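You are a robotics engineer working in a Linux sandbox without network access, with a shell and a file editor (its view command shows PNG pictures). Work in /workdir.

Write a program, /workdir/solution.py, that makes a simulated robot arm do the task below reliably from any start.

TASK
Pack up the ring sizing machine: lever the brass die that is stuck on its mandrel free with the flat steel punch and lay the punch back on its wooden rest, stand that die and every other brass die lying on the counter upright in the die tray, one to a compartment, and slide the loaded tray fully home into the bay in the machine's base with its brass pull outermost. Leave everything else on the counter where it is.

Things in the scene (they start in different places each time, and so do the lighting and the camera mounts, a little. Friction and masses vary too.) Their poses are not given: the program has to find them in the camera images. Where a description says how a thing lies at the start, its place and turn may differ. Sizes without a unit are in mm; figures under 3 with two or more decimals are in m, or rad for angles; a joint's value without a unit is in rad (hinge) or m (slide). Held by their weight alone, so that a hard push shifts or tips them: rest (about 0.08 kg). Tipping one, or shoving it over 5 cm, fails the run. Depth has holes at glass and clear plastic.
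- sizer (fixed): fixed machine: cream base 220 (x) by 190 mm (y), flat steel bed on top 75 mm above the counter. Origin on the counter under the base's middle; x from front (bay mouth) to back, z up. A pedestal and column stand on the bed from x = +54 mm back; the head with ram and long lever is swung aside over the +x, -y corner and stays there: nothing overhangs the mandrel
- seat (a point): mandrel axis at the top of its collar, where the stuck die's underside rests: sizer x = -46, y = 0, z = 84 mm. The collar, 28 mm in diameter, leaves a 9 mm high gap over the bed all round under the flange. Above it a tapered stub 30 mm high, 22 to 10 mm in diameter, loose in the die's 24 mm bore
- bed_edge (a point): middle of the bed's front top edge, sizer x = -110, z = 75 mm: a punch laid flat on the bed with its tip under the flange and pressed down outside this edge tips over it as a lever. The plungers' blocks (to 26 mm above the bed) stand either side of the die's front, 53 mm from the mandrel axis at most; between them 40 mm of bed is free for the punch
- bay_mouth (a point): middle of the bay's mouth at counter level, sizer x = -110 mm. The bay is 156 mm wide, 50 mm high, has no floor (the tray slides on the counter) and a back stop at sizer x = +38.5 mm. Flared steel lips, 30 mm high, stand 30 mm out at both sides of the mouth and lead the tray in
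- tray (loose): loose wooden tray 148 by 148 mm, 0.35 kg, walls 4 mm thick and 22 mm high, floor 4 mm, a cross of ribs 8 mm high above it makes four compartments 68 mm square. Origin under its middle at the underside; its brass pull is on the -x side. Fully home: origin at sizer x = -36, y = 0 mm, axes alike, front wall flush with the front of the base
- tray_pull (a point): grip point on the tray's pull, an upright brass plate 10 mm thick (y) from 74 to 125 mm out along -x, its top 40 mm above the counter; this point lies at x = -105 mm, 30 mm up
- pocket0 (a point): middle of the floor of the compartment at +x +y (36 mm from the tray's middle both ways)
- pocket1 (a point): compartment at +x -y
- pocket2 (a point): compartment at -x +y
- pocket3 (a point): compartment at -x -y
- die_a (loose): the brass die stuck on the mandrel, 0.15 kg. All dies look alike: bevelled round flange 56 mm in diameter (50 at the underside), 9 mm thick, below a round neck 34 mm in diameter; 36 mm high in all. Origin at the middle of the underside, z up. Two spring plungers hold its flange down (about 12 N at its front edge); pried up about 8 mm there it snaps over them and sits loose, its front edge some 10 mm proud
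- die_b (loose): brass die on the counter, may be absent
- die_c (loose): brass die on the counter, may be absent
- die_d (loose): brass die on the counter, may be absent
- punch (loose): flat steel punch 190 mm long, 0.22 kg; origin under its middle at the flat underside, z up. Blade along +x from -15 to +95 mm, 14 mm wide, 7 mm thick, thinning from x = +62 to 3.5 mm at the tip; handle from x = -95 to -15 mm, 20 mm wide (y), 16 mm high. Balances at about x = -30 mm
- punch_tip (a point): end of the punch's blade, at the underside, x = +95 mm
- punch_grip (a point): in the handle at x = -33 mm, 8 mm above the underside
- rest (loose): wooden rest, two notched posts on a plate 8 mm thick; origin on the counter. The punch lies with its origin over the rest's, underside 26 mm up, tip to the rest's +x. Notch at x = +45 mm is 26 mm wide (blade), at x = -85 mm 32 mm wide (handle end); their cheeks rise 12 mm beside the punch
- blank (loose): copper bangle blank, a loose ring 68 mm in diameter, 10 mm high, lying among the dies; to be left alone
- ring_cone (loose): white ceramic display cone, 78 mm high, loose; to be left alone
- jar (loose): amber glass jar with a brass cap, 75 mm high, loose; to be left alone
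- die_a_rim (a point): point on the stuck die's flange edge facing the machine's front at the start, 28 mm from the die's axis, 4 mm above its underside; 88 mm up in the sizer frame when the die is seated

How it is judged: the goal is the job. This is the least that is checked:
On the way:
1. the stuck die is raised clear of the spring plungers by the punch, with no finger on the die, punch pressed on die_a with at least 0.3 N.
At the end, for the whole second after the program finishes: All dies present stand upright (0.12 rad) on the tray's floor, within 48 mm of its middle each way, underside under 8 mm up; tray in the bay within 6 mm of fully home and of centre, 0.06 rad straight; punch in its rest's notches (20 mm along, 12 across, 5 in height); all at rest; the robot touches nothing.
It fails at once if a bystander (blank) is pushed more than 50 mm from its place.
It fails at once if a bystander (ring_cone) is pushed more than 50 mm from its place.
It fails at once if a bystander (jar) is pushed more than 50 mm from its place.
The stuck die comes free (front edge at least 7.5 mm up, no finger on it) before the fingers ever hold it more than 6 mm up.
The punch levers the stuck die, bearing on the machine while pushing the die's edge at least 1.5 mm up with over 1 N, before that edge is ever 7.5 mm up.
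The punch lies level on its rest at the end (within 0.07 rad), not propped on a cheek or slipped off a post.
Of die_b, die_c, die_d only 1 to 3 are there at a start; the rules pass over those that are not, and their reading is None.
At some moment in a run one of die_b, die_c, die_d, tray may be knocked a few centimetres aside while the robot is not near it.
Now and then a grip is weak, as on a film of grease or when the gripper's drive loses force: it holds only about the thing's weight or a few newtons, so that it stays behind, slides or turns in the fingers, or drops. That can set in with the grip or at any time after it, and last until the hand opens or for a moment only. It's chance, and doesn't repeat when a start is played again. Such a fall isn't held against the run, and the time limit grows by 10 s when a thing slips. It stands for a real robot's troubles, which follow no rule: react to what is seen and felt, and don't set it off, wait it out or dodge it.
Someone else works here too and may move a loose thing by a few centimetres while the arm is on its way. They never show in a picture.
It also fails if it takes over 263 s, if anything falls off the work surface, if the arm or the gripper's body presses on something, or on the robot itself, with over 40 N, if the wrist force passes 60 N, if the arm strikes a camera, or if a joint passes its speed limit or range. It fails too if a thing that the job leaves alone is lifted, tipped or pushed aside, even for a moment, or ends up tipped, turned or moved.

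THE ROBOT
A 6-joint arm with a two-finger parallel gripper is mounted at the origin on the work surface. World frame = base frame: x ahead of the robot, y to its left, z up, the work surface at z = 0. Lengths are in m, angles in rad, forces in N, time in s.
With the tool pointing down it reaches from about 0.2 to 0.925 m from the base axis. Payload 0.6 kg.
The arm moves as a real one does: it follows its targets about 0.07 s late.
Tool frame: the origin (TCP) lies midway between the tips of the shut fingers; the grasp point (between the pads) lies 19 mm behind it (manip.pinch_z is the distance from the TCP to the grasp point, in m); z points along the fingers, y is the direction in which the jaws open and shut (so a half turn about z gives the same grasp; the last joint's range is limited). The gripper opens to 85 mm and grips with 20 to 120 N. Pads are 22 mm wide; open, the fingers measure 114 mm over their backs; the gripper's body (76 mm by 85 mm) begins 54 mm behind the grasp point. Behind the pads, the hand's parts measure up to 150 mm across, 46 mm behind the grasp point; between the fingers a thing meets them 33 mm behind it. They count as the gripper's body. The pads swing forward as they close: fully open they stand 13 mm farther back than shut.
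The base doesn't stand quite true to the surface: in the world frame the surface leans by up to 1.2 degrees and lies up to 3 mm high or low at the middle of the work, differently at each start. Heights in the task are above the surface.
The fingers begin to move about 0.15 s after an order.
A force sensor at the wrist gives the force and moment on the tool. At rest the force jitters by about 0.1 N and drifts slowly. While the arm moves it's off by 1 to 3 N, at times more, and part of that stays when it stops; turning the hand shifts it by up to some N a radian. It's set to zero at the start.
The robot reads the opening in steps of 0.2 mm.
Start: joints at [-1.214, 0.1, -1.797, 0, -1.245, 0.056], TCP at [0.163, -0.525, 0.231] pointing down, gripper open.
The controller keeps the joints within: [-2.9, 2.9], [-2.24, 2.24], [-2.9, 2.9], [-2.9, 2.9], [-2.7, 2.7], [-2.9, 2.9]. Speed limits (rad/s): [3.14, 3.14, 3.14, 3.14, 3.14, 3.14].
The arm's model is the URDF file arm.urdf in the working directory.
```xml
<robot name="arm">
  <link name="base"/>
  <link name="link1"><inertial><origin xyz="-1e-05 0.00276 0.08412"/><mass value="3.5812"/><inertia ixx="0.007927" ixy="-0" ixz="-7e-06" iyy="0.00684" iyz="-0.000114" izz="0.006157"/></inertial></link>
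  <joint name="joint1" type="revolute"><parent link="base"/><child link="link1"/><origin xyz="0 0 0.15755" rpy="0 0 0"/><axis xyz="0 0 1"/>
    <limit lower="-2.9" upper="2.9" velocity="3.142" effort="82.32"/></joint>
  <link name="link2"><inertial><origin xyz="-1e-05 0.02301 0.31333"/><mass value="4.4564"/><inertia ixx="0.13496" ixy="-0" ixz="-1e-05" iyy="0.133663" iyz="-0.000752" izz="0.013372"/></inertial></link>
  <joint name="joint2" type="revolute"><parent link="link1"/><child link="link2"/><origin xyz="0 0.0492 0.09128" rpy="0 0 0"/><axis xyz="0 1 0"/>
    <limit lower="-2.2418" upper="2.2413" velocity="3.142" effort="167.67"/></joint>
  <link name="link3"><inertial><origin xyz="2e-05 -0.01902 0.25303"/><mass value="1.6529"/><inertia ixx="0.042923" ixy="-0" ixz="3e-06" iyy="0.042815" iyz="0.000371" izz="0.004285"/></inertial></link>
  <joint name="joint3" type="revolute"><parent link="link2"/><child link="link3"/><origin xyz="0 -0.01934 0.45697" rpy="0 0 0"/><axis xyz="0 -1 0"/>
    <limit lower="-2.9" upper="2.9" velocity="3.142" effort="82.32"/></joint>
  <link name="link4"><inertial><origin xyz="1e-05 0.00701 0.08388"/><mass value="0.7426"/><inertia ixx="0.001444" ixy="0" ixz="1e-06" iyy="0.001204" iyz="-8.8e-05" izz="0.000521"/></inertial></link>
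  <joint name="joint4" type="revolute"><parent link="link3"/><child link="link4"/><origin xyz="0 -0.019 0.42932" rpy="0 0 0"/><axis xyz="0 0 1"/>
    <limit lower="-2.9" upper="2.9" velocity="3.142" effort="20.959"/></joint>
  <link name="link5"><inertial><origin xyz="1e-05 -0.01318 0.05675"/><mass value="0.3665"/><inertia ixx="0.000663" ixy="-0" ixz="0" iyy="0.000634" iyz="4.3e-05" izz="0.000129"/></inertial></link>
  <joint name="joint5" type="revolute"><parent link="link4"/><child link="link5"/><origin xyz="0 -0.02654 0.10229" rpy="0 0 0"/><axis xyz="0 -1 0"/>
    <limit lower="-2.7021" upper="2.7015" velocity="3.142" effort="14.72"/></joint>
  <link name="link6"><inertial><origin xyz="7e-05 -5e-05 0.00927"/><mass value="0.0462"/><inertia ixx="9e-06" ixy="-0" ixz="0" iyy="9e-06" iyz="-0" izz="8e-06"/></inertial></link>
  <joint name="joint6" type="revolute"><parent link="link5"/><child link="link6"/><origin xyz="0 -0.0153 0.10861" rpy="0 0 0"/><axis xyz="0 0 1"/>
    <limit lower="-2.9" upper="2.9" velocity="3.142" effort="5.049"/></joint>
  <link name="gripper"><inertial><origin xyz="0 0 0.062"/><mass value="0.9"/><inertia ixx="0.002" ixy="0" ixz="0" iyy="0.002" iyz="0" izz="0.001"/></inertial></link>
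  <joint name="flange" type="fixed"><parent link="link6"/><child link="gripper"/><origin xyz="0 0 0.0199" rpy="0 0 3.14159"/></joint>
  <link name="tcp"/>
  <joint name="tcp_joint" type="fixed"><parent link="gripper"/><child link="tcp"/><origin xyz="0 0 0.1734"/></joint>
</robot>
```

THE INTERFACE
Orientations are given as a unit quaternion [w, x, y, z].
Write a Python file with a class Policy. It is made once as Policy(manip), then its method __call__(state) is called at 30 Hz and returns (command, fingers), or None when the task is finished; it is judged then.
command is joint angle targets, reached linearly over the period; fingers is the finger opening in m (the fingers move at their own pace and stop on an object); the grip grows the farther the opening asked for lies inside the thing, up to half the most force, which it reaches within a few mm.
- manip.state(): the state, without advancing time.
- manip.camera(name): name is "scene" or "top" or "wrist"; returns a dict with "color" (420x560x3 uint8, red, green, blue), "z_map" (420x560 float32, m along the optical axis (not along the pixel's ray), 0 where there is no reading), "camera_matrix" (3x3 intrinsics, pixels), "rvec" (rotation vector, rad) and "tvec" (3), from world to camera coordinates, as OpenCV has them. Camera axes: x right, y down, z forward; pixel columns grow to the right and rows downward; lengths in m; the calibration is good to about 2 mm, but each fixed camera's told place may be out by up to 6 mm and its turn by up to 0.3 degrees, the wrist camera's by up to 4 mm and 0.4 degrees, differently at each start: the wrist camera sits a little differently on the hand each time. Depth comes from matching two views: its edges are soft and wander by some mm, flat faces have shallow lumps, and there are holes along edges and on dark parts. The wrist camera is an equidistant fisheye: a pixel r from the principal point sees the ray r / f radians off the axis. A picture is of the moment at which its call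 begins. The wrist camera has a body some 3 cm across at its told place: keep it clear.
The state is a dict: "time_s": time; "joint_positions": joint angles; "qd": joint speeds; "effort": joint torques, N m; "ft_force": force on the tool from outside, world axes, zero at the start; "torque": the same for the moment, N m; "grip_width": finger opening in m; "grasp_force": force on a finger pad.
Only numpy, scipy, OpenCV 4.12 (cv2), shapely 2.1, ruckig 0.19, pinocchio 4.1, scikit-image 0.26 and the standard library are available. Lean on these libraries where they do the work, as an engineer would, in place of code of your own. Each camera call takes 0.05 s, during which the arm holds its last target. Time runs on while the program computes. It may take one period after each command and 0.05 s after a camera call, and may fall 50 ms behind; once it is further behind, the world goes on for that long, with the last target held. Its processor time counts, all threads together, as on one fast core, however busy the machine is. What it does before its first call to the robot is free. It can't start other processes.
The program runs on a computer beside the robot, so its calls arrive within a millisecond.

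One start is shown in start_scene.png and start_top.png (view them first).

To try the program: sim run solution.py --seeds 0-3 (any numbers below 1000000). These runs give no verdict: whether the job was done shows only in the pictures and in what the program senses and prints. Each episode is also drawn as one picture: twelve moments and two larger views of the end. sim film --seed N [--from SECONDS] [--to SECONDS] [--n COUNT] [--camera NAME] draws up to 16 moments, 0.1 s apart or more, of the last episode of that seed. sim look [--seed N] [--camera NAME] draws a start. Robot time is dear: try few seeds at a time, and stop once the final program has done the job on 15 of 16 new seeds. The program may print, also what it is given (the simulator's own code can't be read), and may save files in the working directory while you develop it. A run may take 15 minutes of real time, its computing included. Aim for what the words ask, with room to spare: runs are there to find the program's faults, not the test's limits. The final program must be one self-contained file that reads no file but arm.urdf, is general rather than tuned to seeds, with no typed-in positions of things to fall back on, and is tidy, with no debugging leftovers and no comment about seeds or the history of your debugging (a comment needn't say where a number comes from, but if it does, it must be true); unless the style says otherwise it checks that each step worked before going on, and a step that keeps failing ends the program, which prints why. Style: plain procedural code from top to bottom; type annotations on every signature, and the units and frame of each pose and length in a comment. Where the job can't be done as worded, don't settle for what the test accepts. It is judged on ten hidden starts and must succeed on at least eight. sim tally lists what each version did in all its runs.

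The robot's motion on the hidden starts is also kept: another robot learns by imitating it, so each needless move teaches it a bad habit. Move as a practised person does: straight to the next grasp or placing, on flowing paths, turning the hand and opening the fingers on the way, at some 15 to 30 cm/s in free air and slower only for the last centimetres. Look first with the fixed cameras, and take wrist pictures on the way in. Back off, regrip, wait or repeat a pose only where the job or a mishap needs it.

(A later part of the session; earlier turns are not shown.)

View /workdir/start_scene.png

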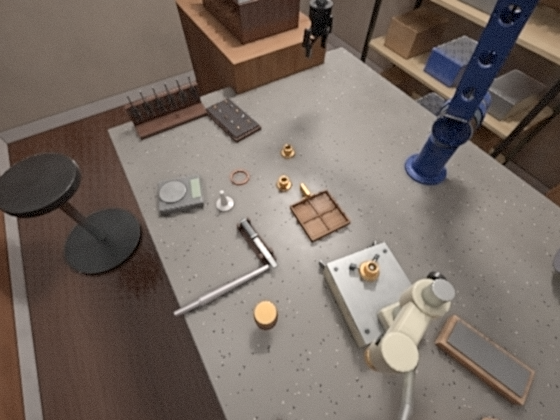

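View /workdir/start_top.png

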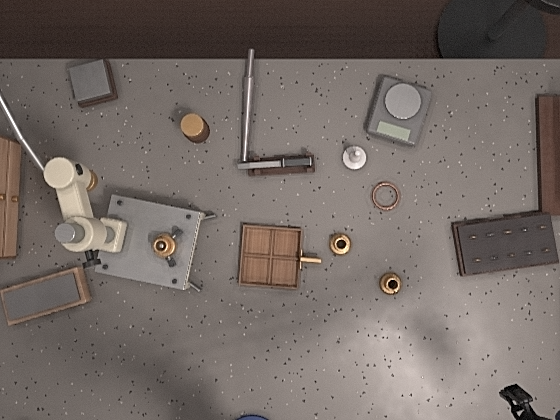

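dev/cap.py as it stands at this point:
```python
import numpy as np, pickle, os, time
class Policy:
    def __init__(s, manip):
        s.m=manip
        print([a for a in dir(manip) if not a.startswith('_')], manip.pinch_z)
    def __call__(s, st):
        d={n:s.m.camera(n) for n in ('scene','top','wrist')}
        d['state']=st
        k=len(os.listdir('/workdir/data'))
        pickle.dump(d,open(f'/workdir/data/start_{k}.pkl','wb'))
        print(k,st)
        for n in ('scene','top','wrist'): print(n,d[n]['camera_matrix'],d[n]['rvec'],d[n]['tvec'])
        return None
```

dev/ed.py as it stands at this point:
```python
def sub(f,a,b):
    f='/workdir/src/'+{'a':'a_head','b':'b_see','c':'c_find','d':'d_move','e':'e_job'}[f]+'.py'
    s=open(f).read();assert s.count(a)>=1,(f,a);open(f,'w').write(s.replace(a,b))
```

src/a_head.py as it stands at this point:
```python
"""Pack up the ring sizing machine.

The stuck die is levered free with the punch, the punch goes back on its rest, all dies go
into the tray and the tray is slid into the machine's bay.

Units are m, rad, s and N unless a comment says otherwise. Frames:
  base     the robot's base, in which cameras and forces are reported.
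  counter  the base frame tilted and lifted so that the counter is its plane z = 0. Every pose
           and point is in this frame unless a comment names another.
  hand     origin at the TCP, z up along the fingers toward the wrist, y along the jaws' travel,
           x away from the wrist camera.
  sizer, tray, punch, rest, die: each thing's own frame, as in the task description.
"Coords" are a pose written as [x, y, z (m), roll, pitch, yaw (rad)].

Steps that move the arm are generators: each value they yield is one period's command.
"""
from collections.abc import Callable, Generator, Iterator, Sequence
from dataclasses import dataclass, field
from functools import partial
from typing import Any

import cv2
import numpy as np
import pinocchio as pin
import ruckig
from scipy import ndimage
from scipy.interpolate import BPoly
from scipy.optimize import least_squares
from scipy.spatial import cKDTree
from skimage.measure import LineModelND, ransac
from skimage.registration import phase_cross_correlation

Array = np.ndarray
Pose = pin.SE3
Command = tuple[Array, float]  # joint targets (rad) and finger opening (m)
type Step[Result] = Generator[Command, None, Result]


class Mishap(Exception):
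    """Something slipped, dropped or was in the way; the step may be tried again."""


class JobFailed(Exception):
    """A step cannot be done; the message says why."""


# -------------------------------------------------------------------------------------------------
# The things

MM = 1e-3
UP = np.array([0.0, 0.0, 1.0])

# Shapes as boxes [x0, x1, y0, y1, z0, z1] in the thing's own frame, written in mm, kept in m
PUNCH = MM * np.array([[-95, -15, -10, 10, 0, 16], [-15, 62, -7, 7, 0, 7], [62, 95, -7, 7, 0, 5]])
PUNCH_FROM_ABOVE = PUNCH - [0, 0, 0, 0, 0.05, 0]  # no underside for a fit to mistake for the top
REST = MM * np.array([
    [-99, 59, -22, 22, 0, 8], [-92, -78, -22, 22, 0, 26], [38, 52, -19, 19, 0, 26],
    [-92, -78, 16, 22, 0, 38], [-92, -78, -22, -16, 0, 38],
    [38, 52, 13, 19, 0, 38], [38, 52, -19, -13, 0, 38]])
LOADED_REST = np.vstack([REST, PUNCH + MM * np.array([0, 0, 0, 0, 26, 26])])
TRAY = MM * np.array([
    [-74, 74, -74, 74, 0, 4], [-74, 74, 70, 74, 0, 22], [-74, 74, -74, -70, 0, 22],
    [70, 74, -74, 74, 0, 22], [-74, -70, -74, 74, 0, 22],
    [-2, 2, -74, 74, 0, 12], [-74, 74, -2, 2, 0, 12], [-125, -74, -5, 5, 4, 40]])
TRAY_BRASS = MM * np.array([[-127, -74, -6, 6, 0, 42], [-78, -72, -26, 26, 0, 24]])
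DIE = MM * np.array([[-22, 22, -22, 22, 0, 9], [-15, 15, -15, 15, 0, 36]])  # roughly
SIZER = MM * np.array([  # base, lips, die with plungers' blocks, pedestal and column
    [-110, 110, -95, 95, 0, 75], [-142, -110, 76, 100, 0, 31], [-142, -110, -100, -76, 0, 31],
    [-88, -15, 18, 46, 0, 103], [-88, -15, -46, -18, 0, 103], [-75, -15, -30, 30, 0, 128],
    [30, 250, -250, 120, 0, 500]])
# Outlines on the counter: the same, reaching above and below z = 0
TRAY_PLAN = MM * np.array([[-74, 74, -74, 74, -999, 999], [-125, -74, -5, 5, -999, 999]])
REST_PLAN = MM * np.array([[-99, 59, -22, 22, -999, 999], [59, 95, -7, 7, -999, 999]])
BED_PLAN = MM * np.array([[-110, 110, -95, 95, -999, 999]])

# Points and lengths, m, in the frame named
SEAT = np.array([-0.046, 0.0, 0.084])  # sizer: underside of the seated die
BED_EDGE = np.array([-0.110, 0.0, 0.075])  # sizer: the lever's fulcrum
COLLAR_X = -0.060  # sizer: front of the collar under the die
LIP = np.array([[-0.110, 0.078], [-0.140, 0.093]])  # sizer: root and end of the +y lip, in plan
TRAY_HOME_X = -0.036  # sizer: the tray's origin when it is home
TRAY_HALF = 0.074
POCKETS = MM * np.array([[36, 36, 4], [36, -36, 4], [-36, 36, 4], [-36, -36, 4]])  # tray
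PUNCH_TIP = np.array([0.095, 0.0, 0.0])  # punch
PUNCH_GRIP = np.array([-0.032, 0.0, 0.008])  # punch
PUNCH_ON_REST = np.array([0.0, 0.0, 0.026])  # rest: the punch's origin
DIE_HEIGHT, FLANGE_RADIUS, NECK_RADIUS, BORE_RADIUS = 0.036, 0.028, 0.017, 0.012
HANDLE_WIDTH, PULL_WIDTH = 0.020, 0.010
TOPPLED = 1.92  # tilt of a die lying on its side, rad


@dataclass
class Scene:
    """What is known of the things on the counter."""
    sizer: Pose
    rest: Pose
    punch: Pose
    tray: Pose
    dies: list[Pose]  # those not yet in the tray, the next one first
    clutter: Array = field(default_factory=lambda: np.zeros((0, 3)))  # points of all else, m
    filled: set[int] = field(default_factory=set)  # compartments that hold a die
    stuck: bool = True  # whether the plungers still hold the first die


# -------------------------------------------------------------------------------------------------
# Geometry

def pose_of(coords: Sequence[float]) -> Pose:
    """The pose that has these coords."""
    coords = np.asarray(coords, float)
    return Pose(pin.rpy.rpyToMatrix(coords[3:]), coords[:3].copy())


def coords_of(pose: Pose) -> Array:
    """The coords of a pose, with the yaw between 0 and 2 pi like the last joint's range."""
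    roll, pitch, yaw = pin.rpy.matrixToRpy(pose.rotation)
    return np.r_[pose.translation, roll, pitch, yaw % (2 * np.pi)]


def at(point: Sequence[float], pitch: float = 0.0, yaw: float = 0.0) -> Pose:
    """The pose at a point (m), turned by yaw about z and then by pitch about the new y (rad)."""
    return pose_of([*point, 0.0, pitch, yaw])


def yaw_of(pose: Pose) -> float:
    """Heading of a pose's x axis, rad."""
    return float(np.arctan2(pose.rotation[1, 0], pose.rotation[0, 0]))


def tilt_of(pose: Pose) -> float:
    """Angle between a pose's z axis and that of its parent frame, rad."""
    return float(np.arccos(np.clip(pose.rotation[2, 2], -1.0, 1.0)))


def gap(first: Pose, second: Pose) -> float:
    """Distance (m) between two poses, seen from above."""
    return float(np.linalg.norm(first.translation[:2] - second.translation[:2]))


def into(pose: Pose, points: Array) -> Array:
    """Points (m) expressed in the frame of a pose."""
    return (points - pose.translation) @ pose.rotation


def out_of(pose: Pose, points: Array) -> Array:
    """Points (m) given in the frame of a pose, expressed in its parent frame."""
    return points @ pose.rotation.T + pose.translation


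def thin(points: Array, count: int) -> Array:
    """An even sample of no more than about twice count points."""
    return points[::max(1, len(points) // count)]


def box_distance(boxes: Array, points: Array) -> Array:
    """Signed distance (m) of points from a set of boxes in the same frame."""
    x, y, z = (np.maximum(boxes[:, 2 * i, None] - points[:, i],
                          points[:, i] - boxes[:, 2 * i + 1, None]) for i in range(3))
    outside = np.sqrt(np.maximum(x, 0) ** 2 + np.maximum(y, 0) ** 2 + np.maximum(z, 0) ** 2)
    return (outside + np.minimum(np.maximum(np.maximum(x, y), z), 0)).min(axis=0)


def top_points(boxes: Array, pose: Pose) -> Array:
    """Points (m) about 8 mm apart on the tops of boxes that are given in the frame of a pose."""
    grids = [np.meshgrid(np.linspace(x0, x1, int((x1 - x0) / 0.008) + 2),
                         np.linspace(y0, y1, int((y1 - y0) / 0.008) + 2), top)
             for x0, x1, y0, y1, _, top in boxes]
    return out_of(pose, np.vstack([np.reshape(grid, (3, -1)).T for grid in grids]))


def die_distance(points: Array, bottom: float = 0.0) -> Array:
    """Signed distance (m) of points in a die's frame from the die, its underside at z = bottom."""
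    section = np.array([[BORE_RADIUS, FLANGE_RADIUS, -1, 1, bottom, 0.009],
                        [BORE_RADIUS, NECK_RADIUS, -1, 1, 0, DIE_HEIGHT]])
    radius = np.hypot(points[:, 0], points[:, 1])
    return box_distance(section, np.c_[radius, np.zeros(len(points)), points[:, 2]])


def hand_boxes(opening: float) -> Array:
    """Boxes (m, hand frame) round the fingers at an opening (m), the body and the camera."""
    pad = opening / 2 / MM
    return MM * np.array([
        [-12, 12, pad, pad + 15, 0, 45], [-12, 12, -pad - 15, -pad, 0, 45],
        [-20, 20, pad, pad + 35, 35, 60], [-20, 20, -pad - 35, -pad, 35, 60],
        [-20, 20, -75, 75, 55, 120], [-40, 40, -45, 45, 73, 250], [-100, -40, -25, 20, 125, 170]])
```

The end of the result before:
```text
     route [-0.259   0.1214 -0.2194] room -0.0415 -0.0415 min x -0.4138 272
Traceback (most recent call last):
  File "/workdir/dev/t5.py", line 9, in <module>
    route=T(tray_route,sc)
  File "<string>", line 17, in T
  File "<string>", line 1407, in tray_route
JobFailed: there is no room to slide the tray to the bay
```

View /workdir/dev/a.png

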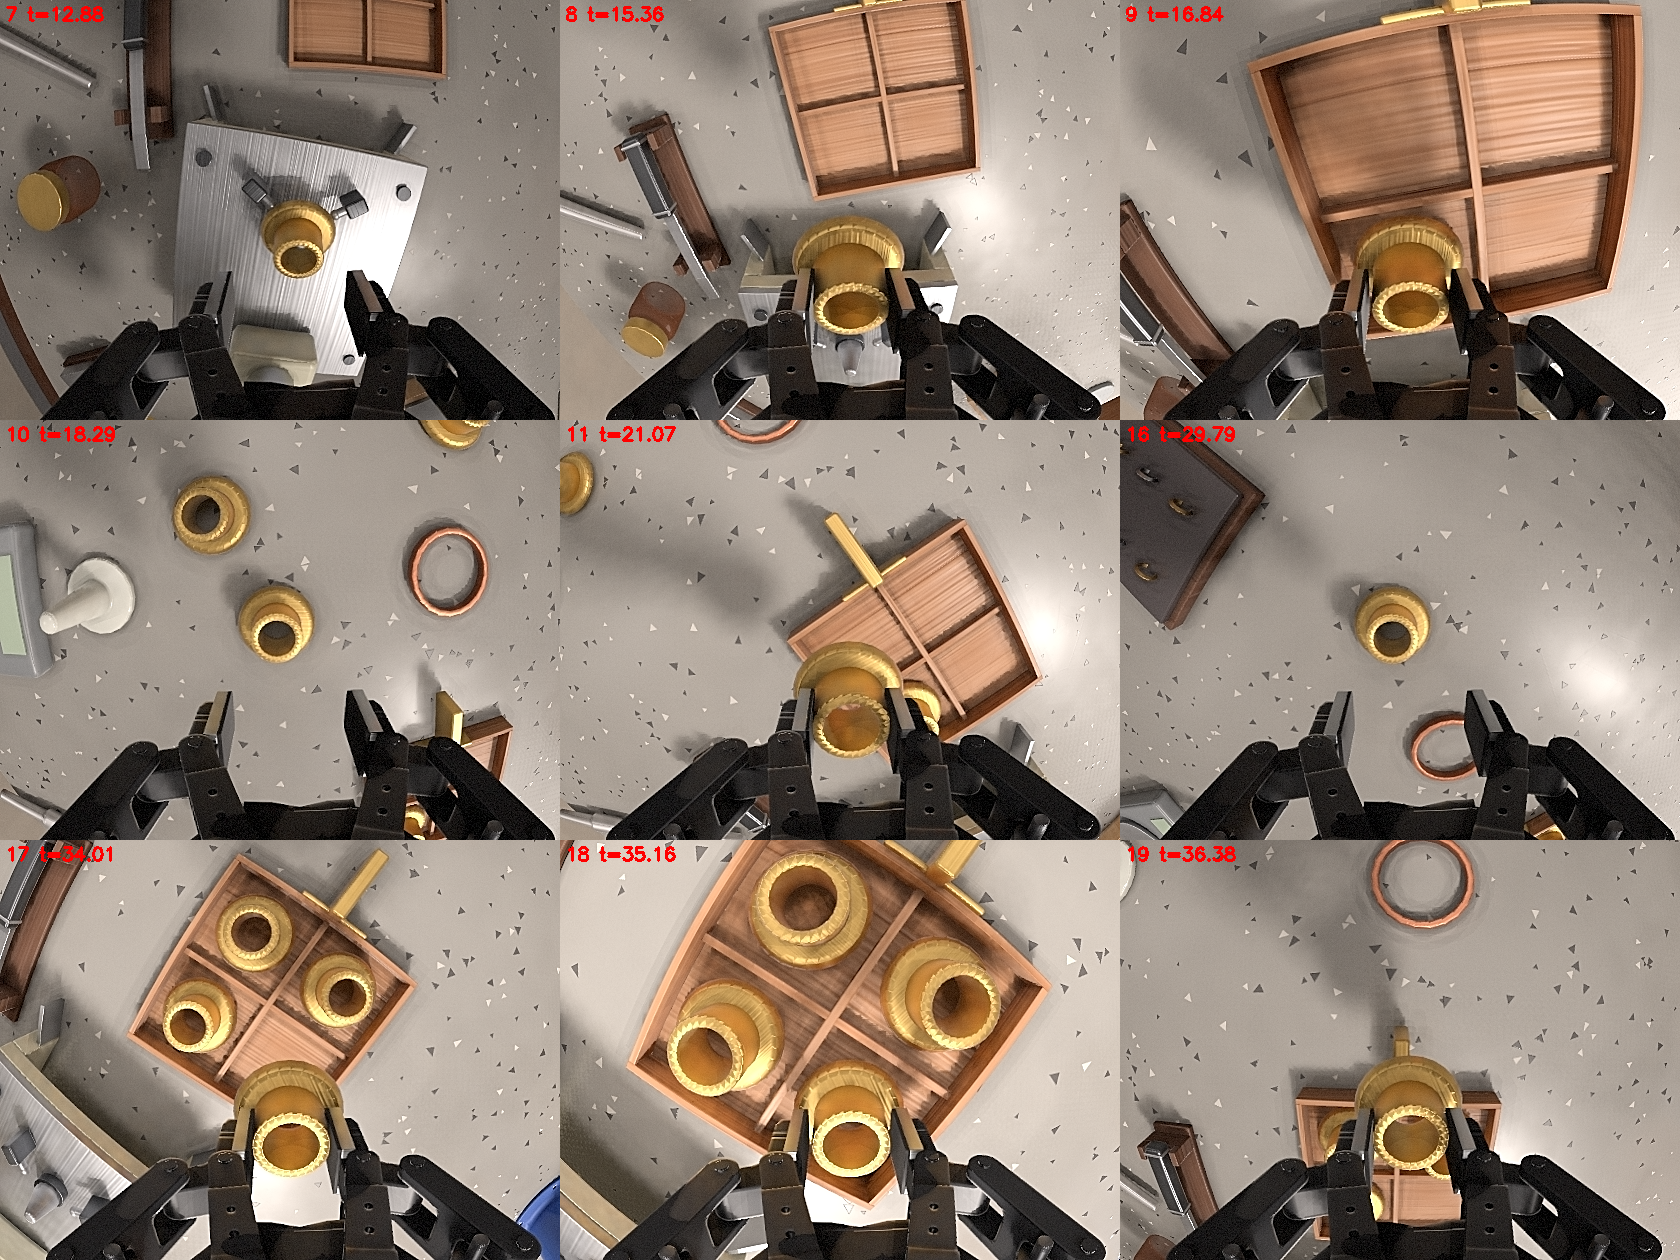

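```bash
cd /workdir; wc -l src/*; cat > dev/t6.py <<'E'
exec(open('dev/rp.py').read())
r,sc,V,P,log=load('data/run_67231.pkl')
v=V(7);sc.sizer=fit_sizer(v,sc.sizer)
print('rest in sizer',coords_of(sc.sizer.actInv(sc.rest)))
def ortho(i,frame,h,ext,res=.0003):
    c=P[i];cam=hand_at(r,c['state']['joint_positions'])*r.mount
    a,b=np.meshgrid(np.arange(ext[0],ext[1],res),np.arange(ext[3],ext[2],-res))
    px=fisheye_pixels(c['camera_matrix'],into(cam,out_of(frame,np.c_[a.ravel(),b.ravel(),np.full(a.size,h)]))).reshape(*a.shape,2).astype('f4')
    im=cv2.remap(c['color'][...,::-1].copy(),px,None,cv2.INTER_CUBIC)
    for g in np.arange(-.3,.2,.01):
        u=int(round((g-ext[0])/res));w=int(round((ext[3]-g)/res));col=(0,0,255) if abs(g*20-round(g*20))<.01 else (255,255,0)
        if 0<=u<im.shape[1]: im[::4,u]=col
        if 0<=w<im.shape[0]: im[w,::4]=col
    return im
A=np.hstack([ortho(7,sc.sizer,.03,[-.3,-.06,-.12,.12]),ortho(7,sc.sizer,.075,[-.2,.04,-.12,.12])])
B=np.hstack([ortho(2,sc.rest,h,[-.12,.12,-.04,.04]) for h in (.008,.038)])
cv2.imwrite('dev/a.png',np.vstack([A[:,:1600],B[:,:1600]]))
# exhaustive search: largest clearance from the rest with which a route exists
pts=into(sc.sizer,top_points(REST,sc.rest))[:,:2];pts=pts[pts[:,0]>-.32]
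lip=np.vstack([np.linspace(*LIP,12),np.linspace(LIP[0],[-.02,.078],20)]);lips=np.vstack([lip,lip*[1,-1]])
X,Y=np.meshgrid(np.arange(-.33,-.11,.002),np.arange(-.03,.16,.002),indexing='ij');As=np.arange(-40,21)*.0175
def room(p):
    out=[]
    for a in As:
        dx,dy=p[:,0]-X[...,None],p[:,1]-Y[...,None];c,s=np.cos(a),np.sin(a)
        out.append((np.maximum(abs(c*dx+s*dy),abs(c*dy-s*dx))-.074).min(-1))
    return np.array(out)
R,Lp=room(pts),room(lips)
for m in np.arange(-.03,.01,.003):
    l,_=ndimage.label((R>m)&(Lp>0),np.ones((3,3,3)));print(round(m*1e3),l[40,-1,15]>0 and l[40,-1,15]==l[28,30,-5])
E
OMP_NUM_THREADS=1 python dev/t6.py | tail -17
```

View /workdir/dev/a.png

```text
  187 src/a_head.py
  228 src/b_see.py
  286 src/c_find.py
  394 src/d_move.py
  398 src/e_job.py
 1493 total
     punch on rest 0.9364 [ 1.1 -0.8 -0.1] 0.001 -0.0125
     sizer 349 0.8854 [ 1.9 -2.1] 0.0135
rest in sizer [-0.287  -0.0318  0.      0.      0.      6.2519]
-30 True
-27 True
-24 True
-21 True
-18 False
-15 False
-12 False
-9 False
-6 False
-3 False
0 False
3 False
6 False
9 False
```

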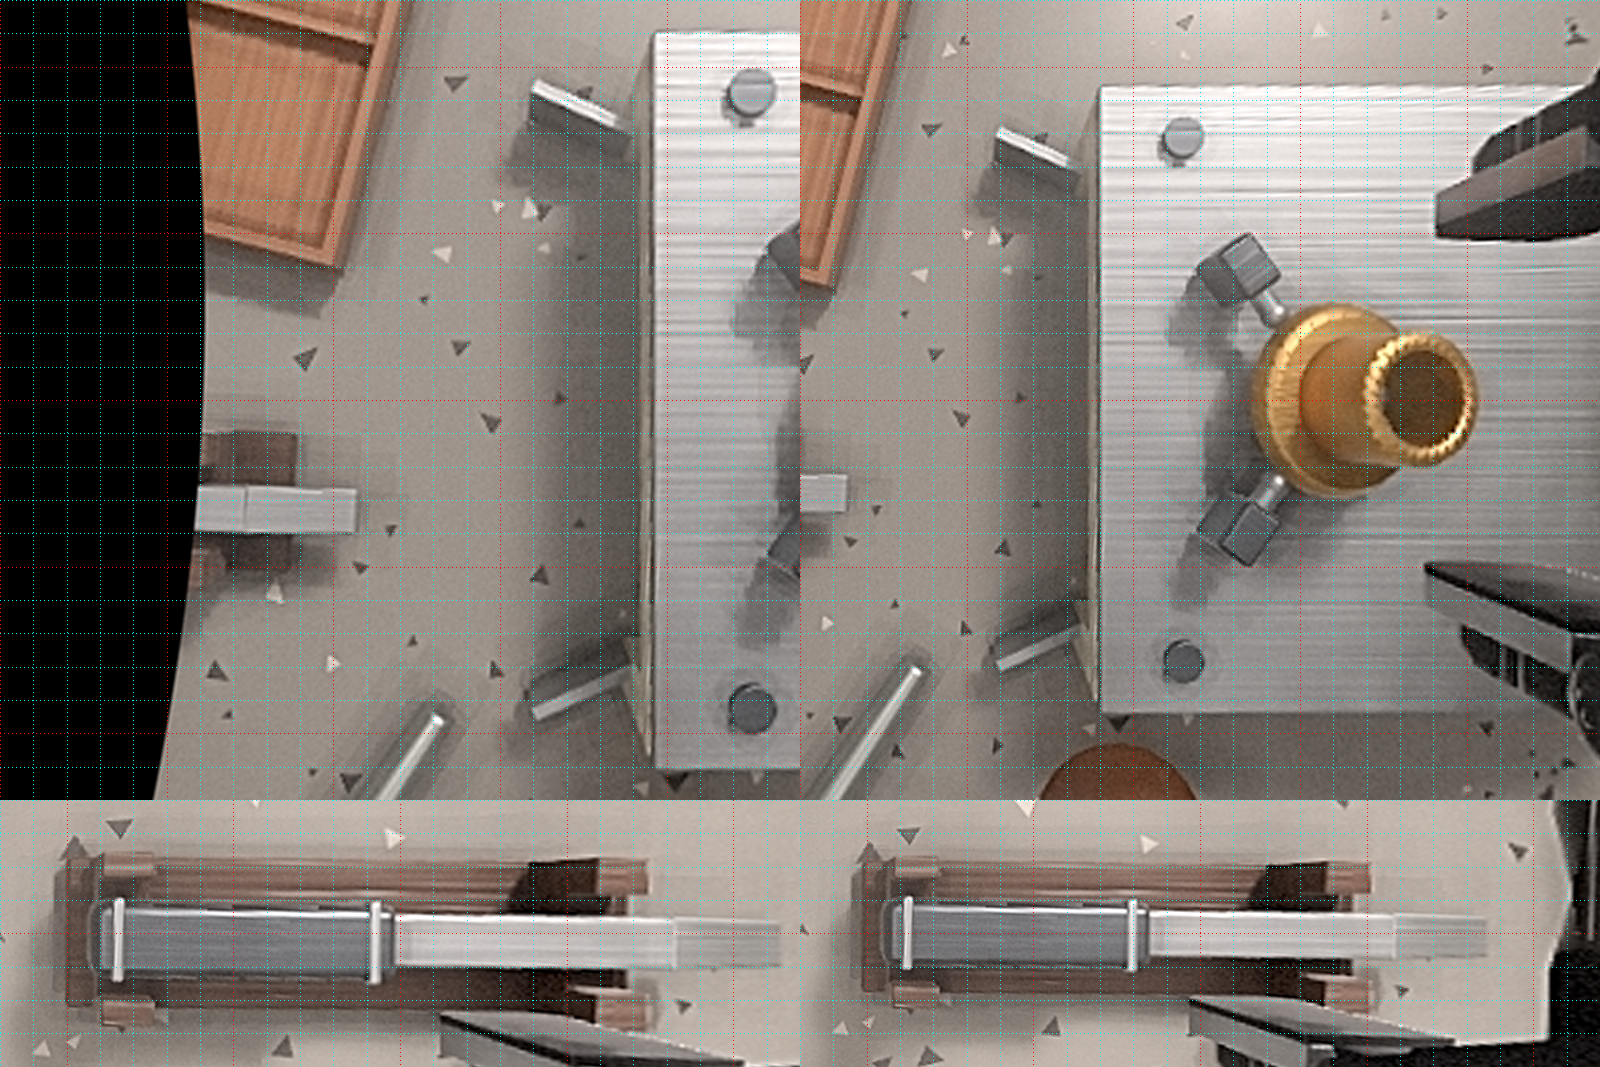

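```bash
cd /workdir; cat > dev/cap.py <<'E'
import pickle
class Policy:
    def __init__(s, manip): s.m=manip
    def __call__(s, st):
        P=[dict(s.m.camera(n),state=st) for n in ('top','wrist')]
        name=f"data/st_{int(abs(P[0]['tvec'][0])*1e6)}.pkl";pickle.dump((P,[]),open(name,'wb'));print(name)
E
sim run dev/cap.py --seeds 4-33 | grep -E "^seed|st_" | paste - - | awk '{print $2,$NF}' | tr -d : > dev/starts.txt
python - <<'E'
import sys;sys.path.insert(0,'dev')
from ed import sub
sub('a','[-99, 59, -22, 22, 0, 8], [-92, -78, -22, 22, 0, 26], [38, 52, -19, 19, 0, 26],','[-100, 70, -22, 22, 0, 8], [-92, -78, -23, 23, 0, 26], [38, 52, -21, 21, 0, 26],')
sub('a','[-92, -78, 16, 22, 0, 38], [-92, -78, -22, -16, 0, 38],','[-92, -78, 16, 23, 0, 38], [-92, -78, -23, -16, 0, 38],')
sub('a','[38, 52, 13, 19, 0, 38], [38, 52, -19, -13, 0, 38]','[38, 52, 13, 21, 0, 38], [38, 52, -21, -13, 0, 38]')
sub('a','[[-99, 59, -22, 22, -999, 999], [59, 95,','[[-100, 70, -22, 22, -999, 999], [70, 95,')
E
cat > dev/t7.py <<'E'
exec(open('dev/rp.py').read())
out={}
for line in open('dev/starts.txt'):
    s,f=line.split();D={}
    DBG=lambda k,*a:D.__setitem__(k,a)
    P,_=pickle.load(open(f,'rb'));m=FM(P);r=Policy(m).robot;r.state=P[0]['state']
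    try: sc=survey(r)
    except JobFailed as e: print(s,e);continue
    c=lambda p:np.r_[sc.sizer.actInv(p).translation[:2]*1e3,np.degrees(yaw_of(sc.sizer.actInv(p)))].round(0)
    print(s,'mount',D['mount'][0].round(1),'tray',round(D['spot tray'][0],2),'rest',round(D['spot rest'][0],2),'dies',len(sc.dies)-1,'sizer',(coords_of(sc.sizer)[[0,1,5]]*[1e3,1e3,57.3]).round(0),'rest',c(sc.rest),'tray',c(sc.tray))
    im=P[0]['color'][...,::-1].copy();cam=r.counter.actInv(camera_pose(P[0]))
    def dr(p,col):
        q=into(cam,p);uv=(q/q[:,2:])@P[0]['camera_matrix'].T
        for u,v,_ in uv.round().astype(int):
            if 0<=u<560 and 0<=v<420: im[v,u]=col
    dr(sc.clutter,(255,0,255));dr(top_points(SIZER[:3],sc.sizer),(255,0,0));dr(top_points(LOADED_REST,sc.rest),(0,0,255));dr(top_points(TRAY[1:],sc.tray),(0,255,0))
    for d in sc.dies: dr(top_points(DIE,d),(0,255,0))
    cv2.putText(im,s,(60,340),0,.6,(0,0,255),2);out[s]=(sc,im[100:350,50:460])
pickle.dump({k:v[0].__dict__ for k,v in out.items()},open('data/scenes.pkl','wb'))
I=[v[1] for v in out.values()]
while len(I)%5:I.append(I[0]*0)
cv2.imwrite('dev/a.png',np.vstack([np.hstack(I[i:i+5]) for i in range(0,len(I),5)]))
E
OMP_NUM_THREADS=1 python dev/t7.py
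```

View /workdir/dev/a.png

```text
Traceback (most recent call last):
  File "/workdir/dev/t7.py", line 6, in <module>
    P,_=pickle.load(open(f,'rb'));m=FM(P);r=Policy(m).robot;r.state=P[0]['state']
                    ~~~~^^^^^^^^
FileNotFoundError: [Errno 2] No such file or directory: '0.0}'
```

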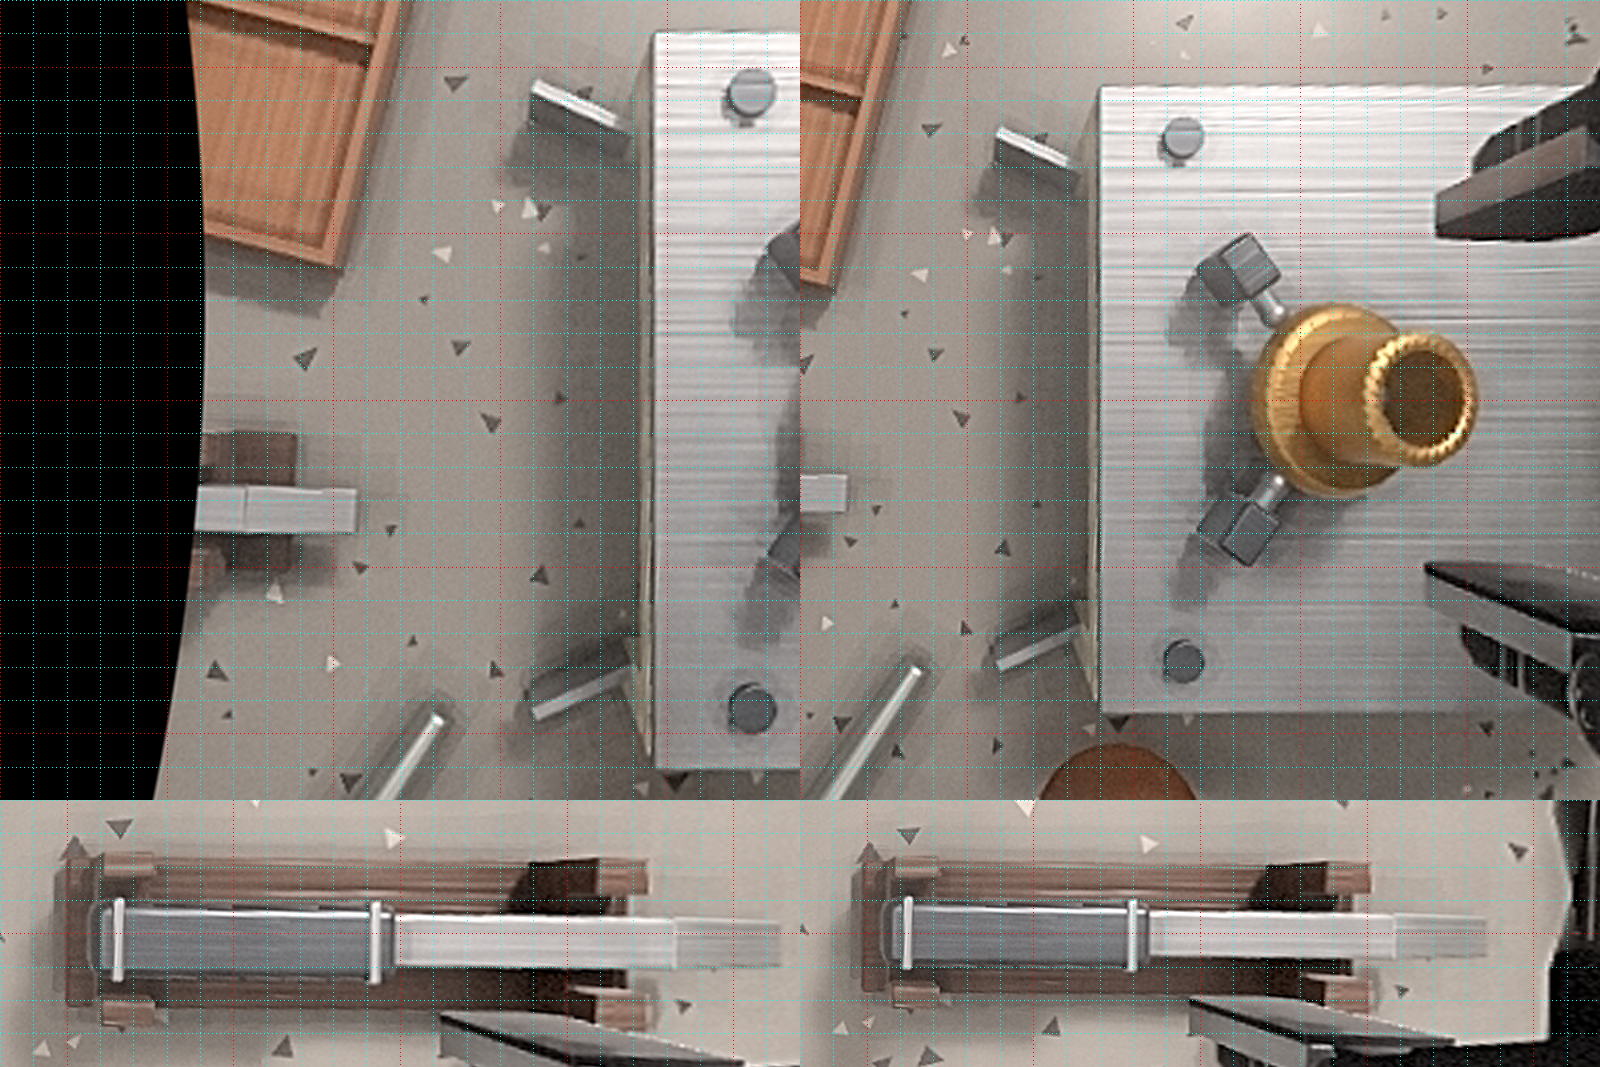

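```bash
cd /workdir; for s in 5 6 7 8 9 29 30 31 32 33; do echo $s $(sim look --seed $s --camera top | cut -d' ' -f2); done > dev/l2.txt; python - <<'E'
import cv2,glob,pickle,numpy as np
L=dict(zip([4]+list(range(10,29)),[f.strip() for f in open('dev/l.txt')]));L.update({int(l.split()[0]):l.split()[1] for l in open('dev/l2.txt')})
F={f:cv2.blur(pickle.load(open(f,'rb'))[0][0]['color'][...,::-1].astype('f4'),(5,5)) for f in glob.glob('data/st_*')}
with open('dev/starts.txt','w') as o:
    for s in sorted(L):
        im=cv2.blur(cv2.imread(L[s]).astype('f4'),(5,5));print(s,min(F,key=lambda f:np.abs(F[f]-im).mean()),file=o)
E
OMP_NUM_THREADS=1 python dev/t7.py
```

View /workdir/dev/a.png

```text
4 mount [-0.1  1.4 -2.8  7.4] tray 0.85 rest 0.61 dies 3 sizer [631. 235.  85.] rest [-290.  -87.    3.] tray [-251.  113.    5.]
5 mount [-1.1  3.1 -0.9 -0.3] tray 0.84 rest 0.65 dies 1 sizer [601. 299.  81.] rest [-286. -153.   12.] tray [-361.  -40.   15.]
6 mount [-1.4 -1.3  2.1  3.9] tray 0.84 rest 0.57 dies 3 sizer [571. 284.  83.] rest [-270. -151.   11.] tray [-280.    3.   19.]
7 mount [ 1.  -0.7  0.7  4.4] tray 0.83 rest 0.61 dies 2 sizer [660. 259.  83.] rest [-358.  -34.   11.] tray [-366.  144.   13.]
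8 mount [ 1.  -1.4  0.1 -4.7] tray 0.82 rest 0.7 dies 1 sizer [535. 169.  89.] rest [-268.  -80.    1.] tray [-293.   75.  -17.]
9 mount [-1.8 -0.6  0.3  2.5] tray 0.85 rest 0.69 dies 1 sizer [591. 269.  89.] rest [-228.  -21.    3.] tray [-423.  121.  -41.]
10 mount [ 2.4 -2.  -2.5  5. ] tray 0.82 rest 0.64 dies 3 sizer [554. 359.  78.] rest [-312. -199.   15.] tray [-346.  -18.   18.]
11 mount [-1.4 -3.  -2.  -1.2] tray 0.8 rest 0.68 dies 3 sizer [610. 353.  77.] rest [-410. -175.   16.] tray [-475.   -9.   -5.]
12 mount [0.2 0.1 1.8 1.5] tray 0.83 rest 0.69 dies 1 sizer [623. 332.  79.] rest [-455. -106.   11.] tray [-486.   84.  -13.]
13 mount [-2.2 -0.9  1.1  0.2] tray 0.81 rest 0.68 dies 1 sizer [551. 227.  80.] rest [-241. -187.   10.] tray [-248.  -28.   34.]
14 mount [-1.  -2.2 -0.5  3.8] tray 0.8 rest 0.67 dies 2 sizer [570. 374.  91.] rest [-395. -118.   -1.] tray [-415.   57.  -13.]
15 mount [ 3.4 -0.5  1.6  0.9] tray 0.84 rest 0.64 dies 1 sizer [558. 258.  79.] rest [-264. -209.   11.] tray [-212.   -2.   23.]
16 mount [ 0.4 -2.9  0.5  0. ] tray 0.79 rest 0.61 dies 3 sizer [559. 292.  82.] rest [-270. -118.   14.] tray [-406.    6.    8.]
17 mount [ 0.4  1.2  2.4 -3. ] tray 0.84 rest 0.66 dies 2 sizer [519. 283.  82.] rest [-253. -202.    2.] tray [-307.  -21.   14.]
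18 mount [-0.9 -3.4  1.3 -2.1] tray 0.81 rest 0.63 dies 1 sizer [601. 322.  76.] rest [-341. -156.    8.] tray [-338.   17.   38.]
19 mount [ 1.7 -1.3 -0.9 -4.1] tray 0.82 rest 0.67 dies 3 sizer [561. 269.  78.] rest [-279. -151.   15.] tray [-372.   25.  -12.]
20 mount [-0.3 -0.6  1.   4.4] tray 0.83 rest 0.67 dies 2 sizer [481. 167.  85.] rest [-254. -155.    8.] tray [-253.  -28.    5.]
21 mount [-0.3  0.6  0.9  1.7] tray 0.83 rest 0.6 dies 1 sizer [599. 157.  78.] rest [-312. -141.   15.] tray [-257.   26.   24.]
22 mount [-0.7 -1.3 -1.6  4.8] tray 0.88 rest 0.57 dies 2 sizer [560. 280.  85.] rest [-335. -159.    7.] tray [-279.   17.    5.]
23 mount [-0.5 -2.1  2.1 -0.3] tray 0.84 rest 0.68 dies 3 sizer [554. 330.  78.] rest [-276. -198.   12.] tray [-371.  -82.   12.]
24 mount [ 3.   3.  -0.7  5. ] tray 0.82 rest 0.66 dies 1 sizer [481. 238.  85.] rest [-270. -169.    5.] tray [-382.  -26.   -7.]
25 mount [ 2.5 -2.1 -0.7  4.9] tray 0.83 rest 0.7 dies 1 sizer [424. 259.  84.] rest [-151. -200.    6.] tray [-338.  -87.   24.]
26 mount [ 0.6 -3.6 -0.5 -0.4] tray 0.81 rest 0.62 dies 3 sizer [474. 244.  87.] rest [-278. -233.   -3.] tray [-264.  -95.  -15.]
27 mount [-2.5  0.3 -1.2  2.3] tray 0.83 rest 0.63 dies 1 sizer [509. 242.  83.] rest [-244. -223.   10.] tray [-365.  -27.    1.]
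28 mount [ 1.6  1.8 -1.4  0.3] tray 0.81 rest 0.69 dies 1 sizer [493. 140.  87.] rest [-127. -158.   -3.] tray [-273.  -17.   15.]
29 mount [-0.3 -3.   0.6  9. ] tray 0.83 rest 0.68 dies 1 sizer [446. 195.  82.] rest [-172. -276.    5.] tray [-278. -131.    2.]
30 mount [-0.1 -2.  -2.7  3.7] tray 0.86 rest 0.62 dies 1 sizer [597. 367.  86.] rest [-421. -125.    7.] tray [-418.   77.    4.]
31 mount [-3.2  1.5  0.7 -2.9] tray 0.81 rest 0.64 dies 2 sizer [591. 182.  84.] rest [-287. -132.   -1.] tray [-330.   41.   -0.]
32 mount [ 0.4 -0.5  1.2 -1.8] tray 0.82 rest 0.69 dies 2 sizer [508. 199.  77.] rest [-283. -145.    8.] tray [-289.  -11.    7.]
33 mount [-0.4  3.4  0.2 -1.8] tray 0.8 rest 0.66 dies 1 sizer [560. 381.  81.] rest [-537. -209.   12.] tray [-486.  -11.   -9.]
```

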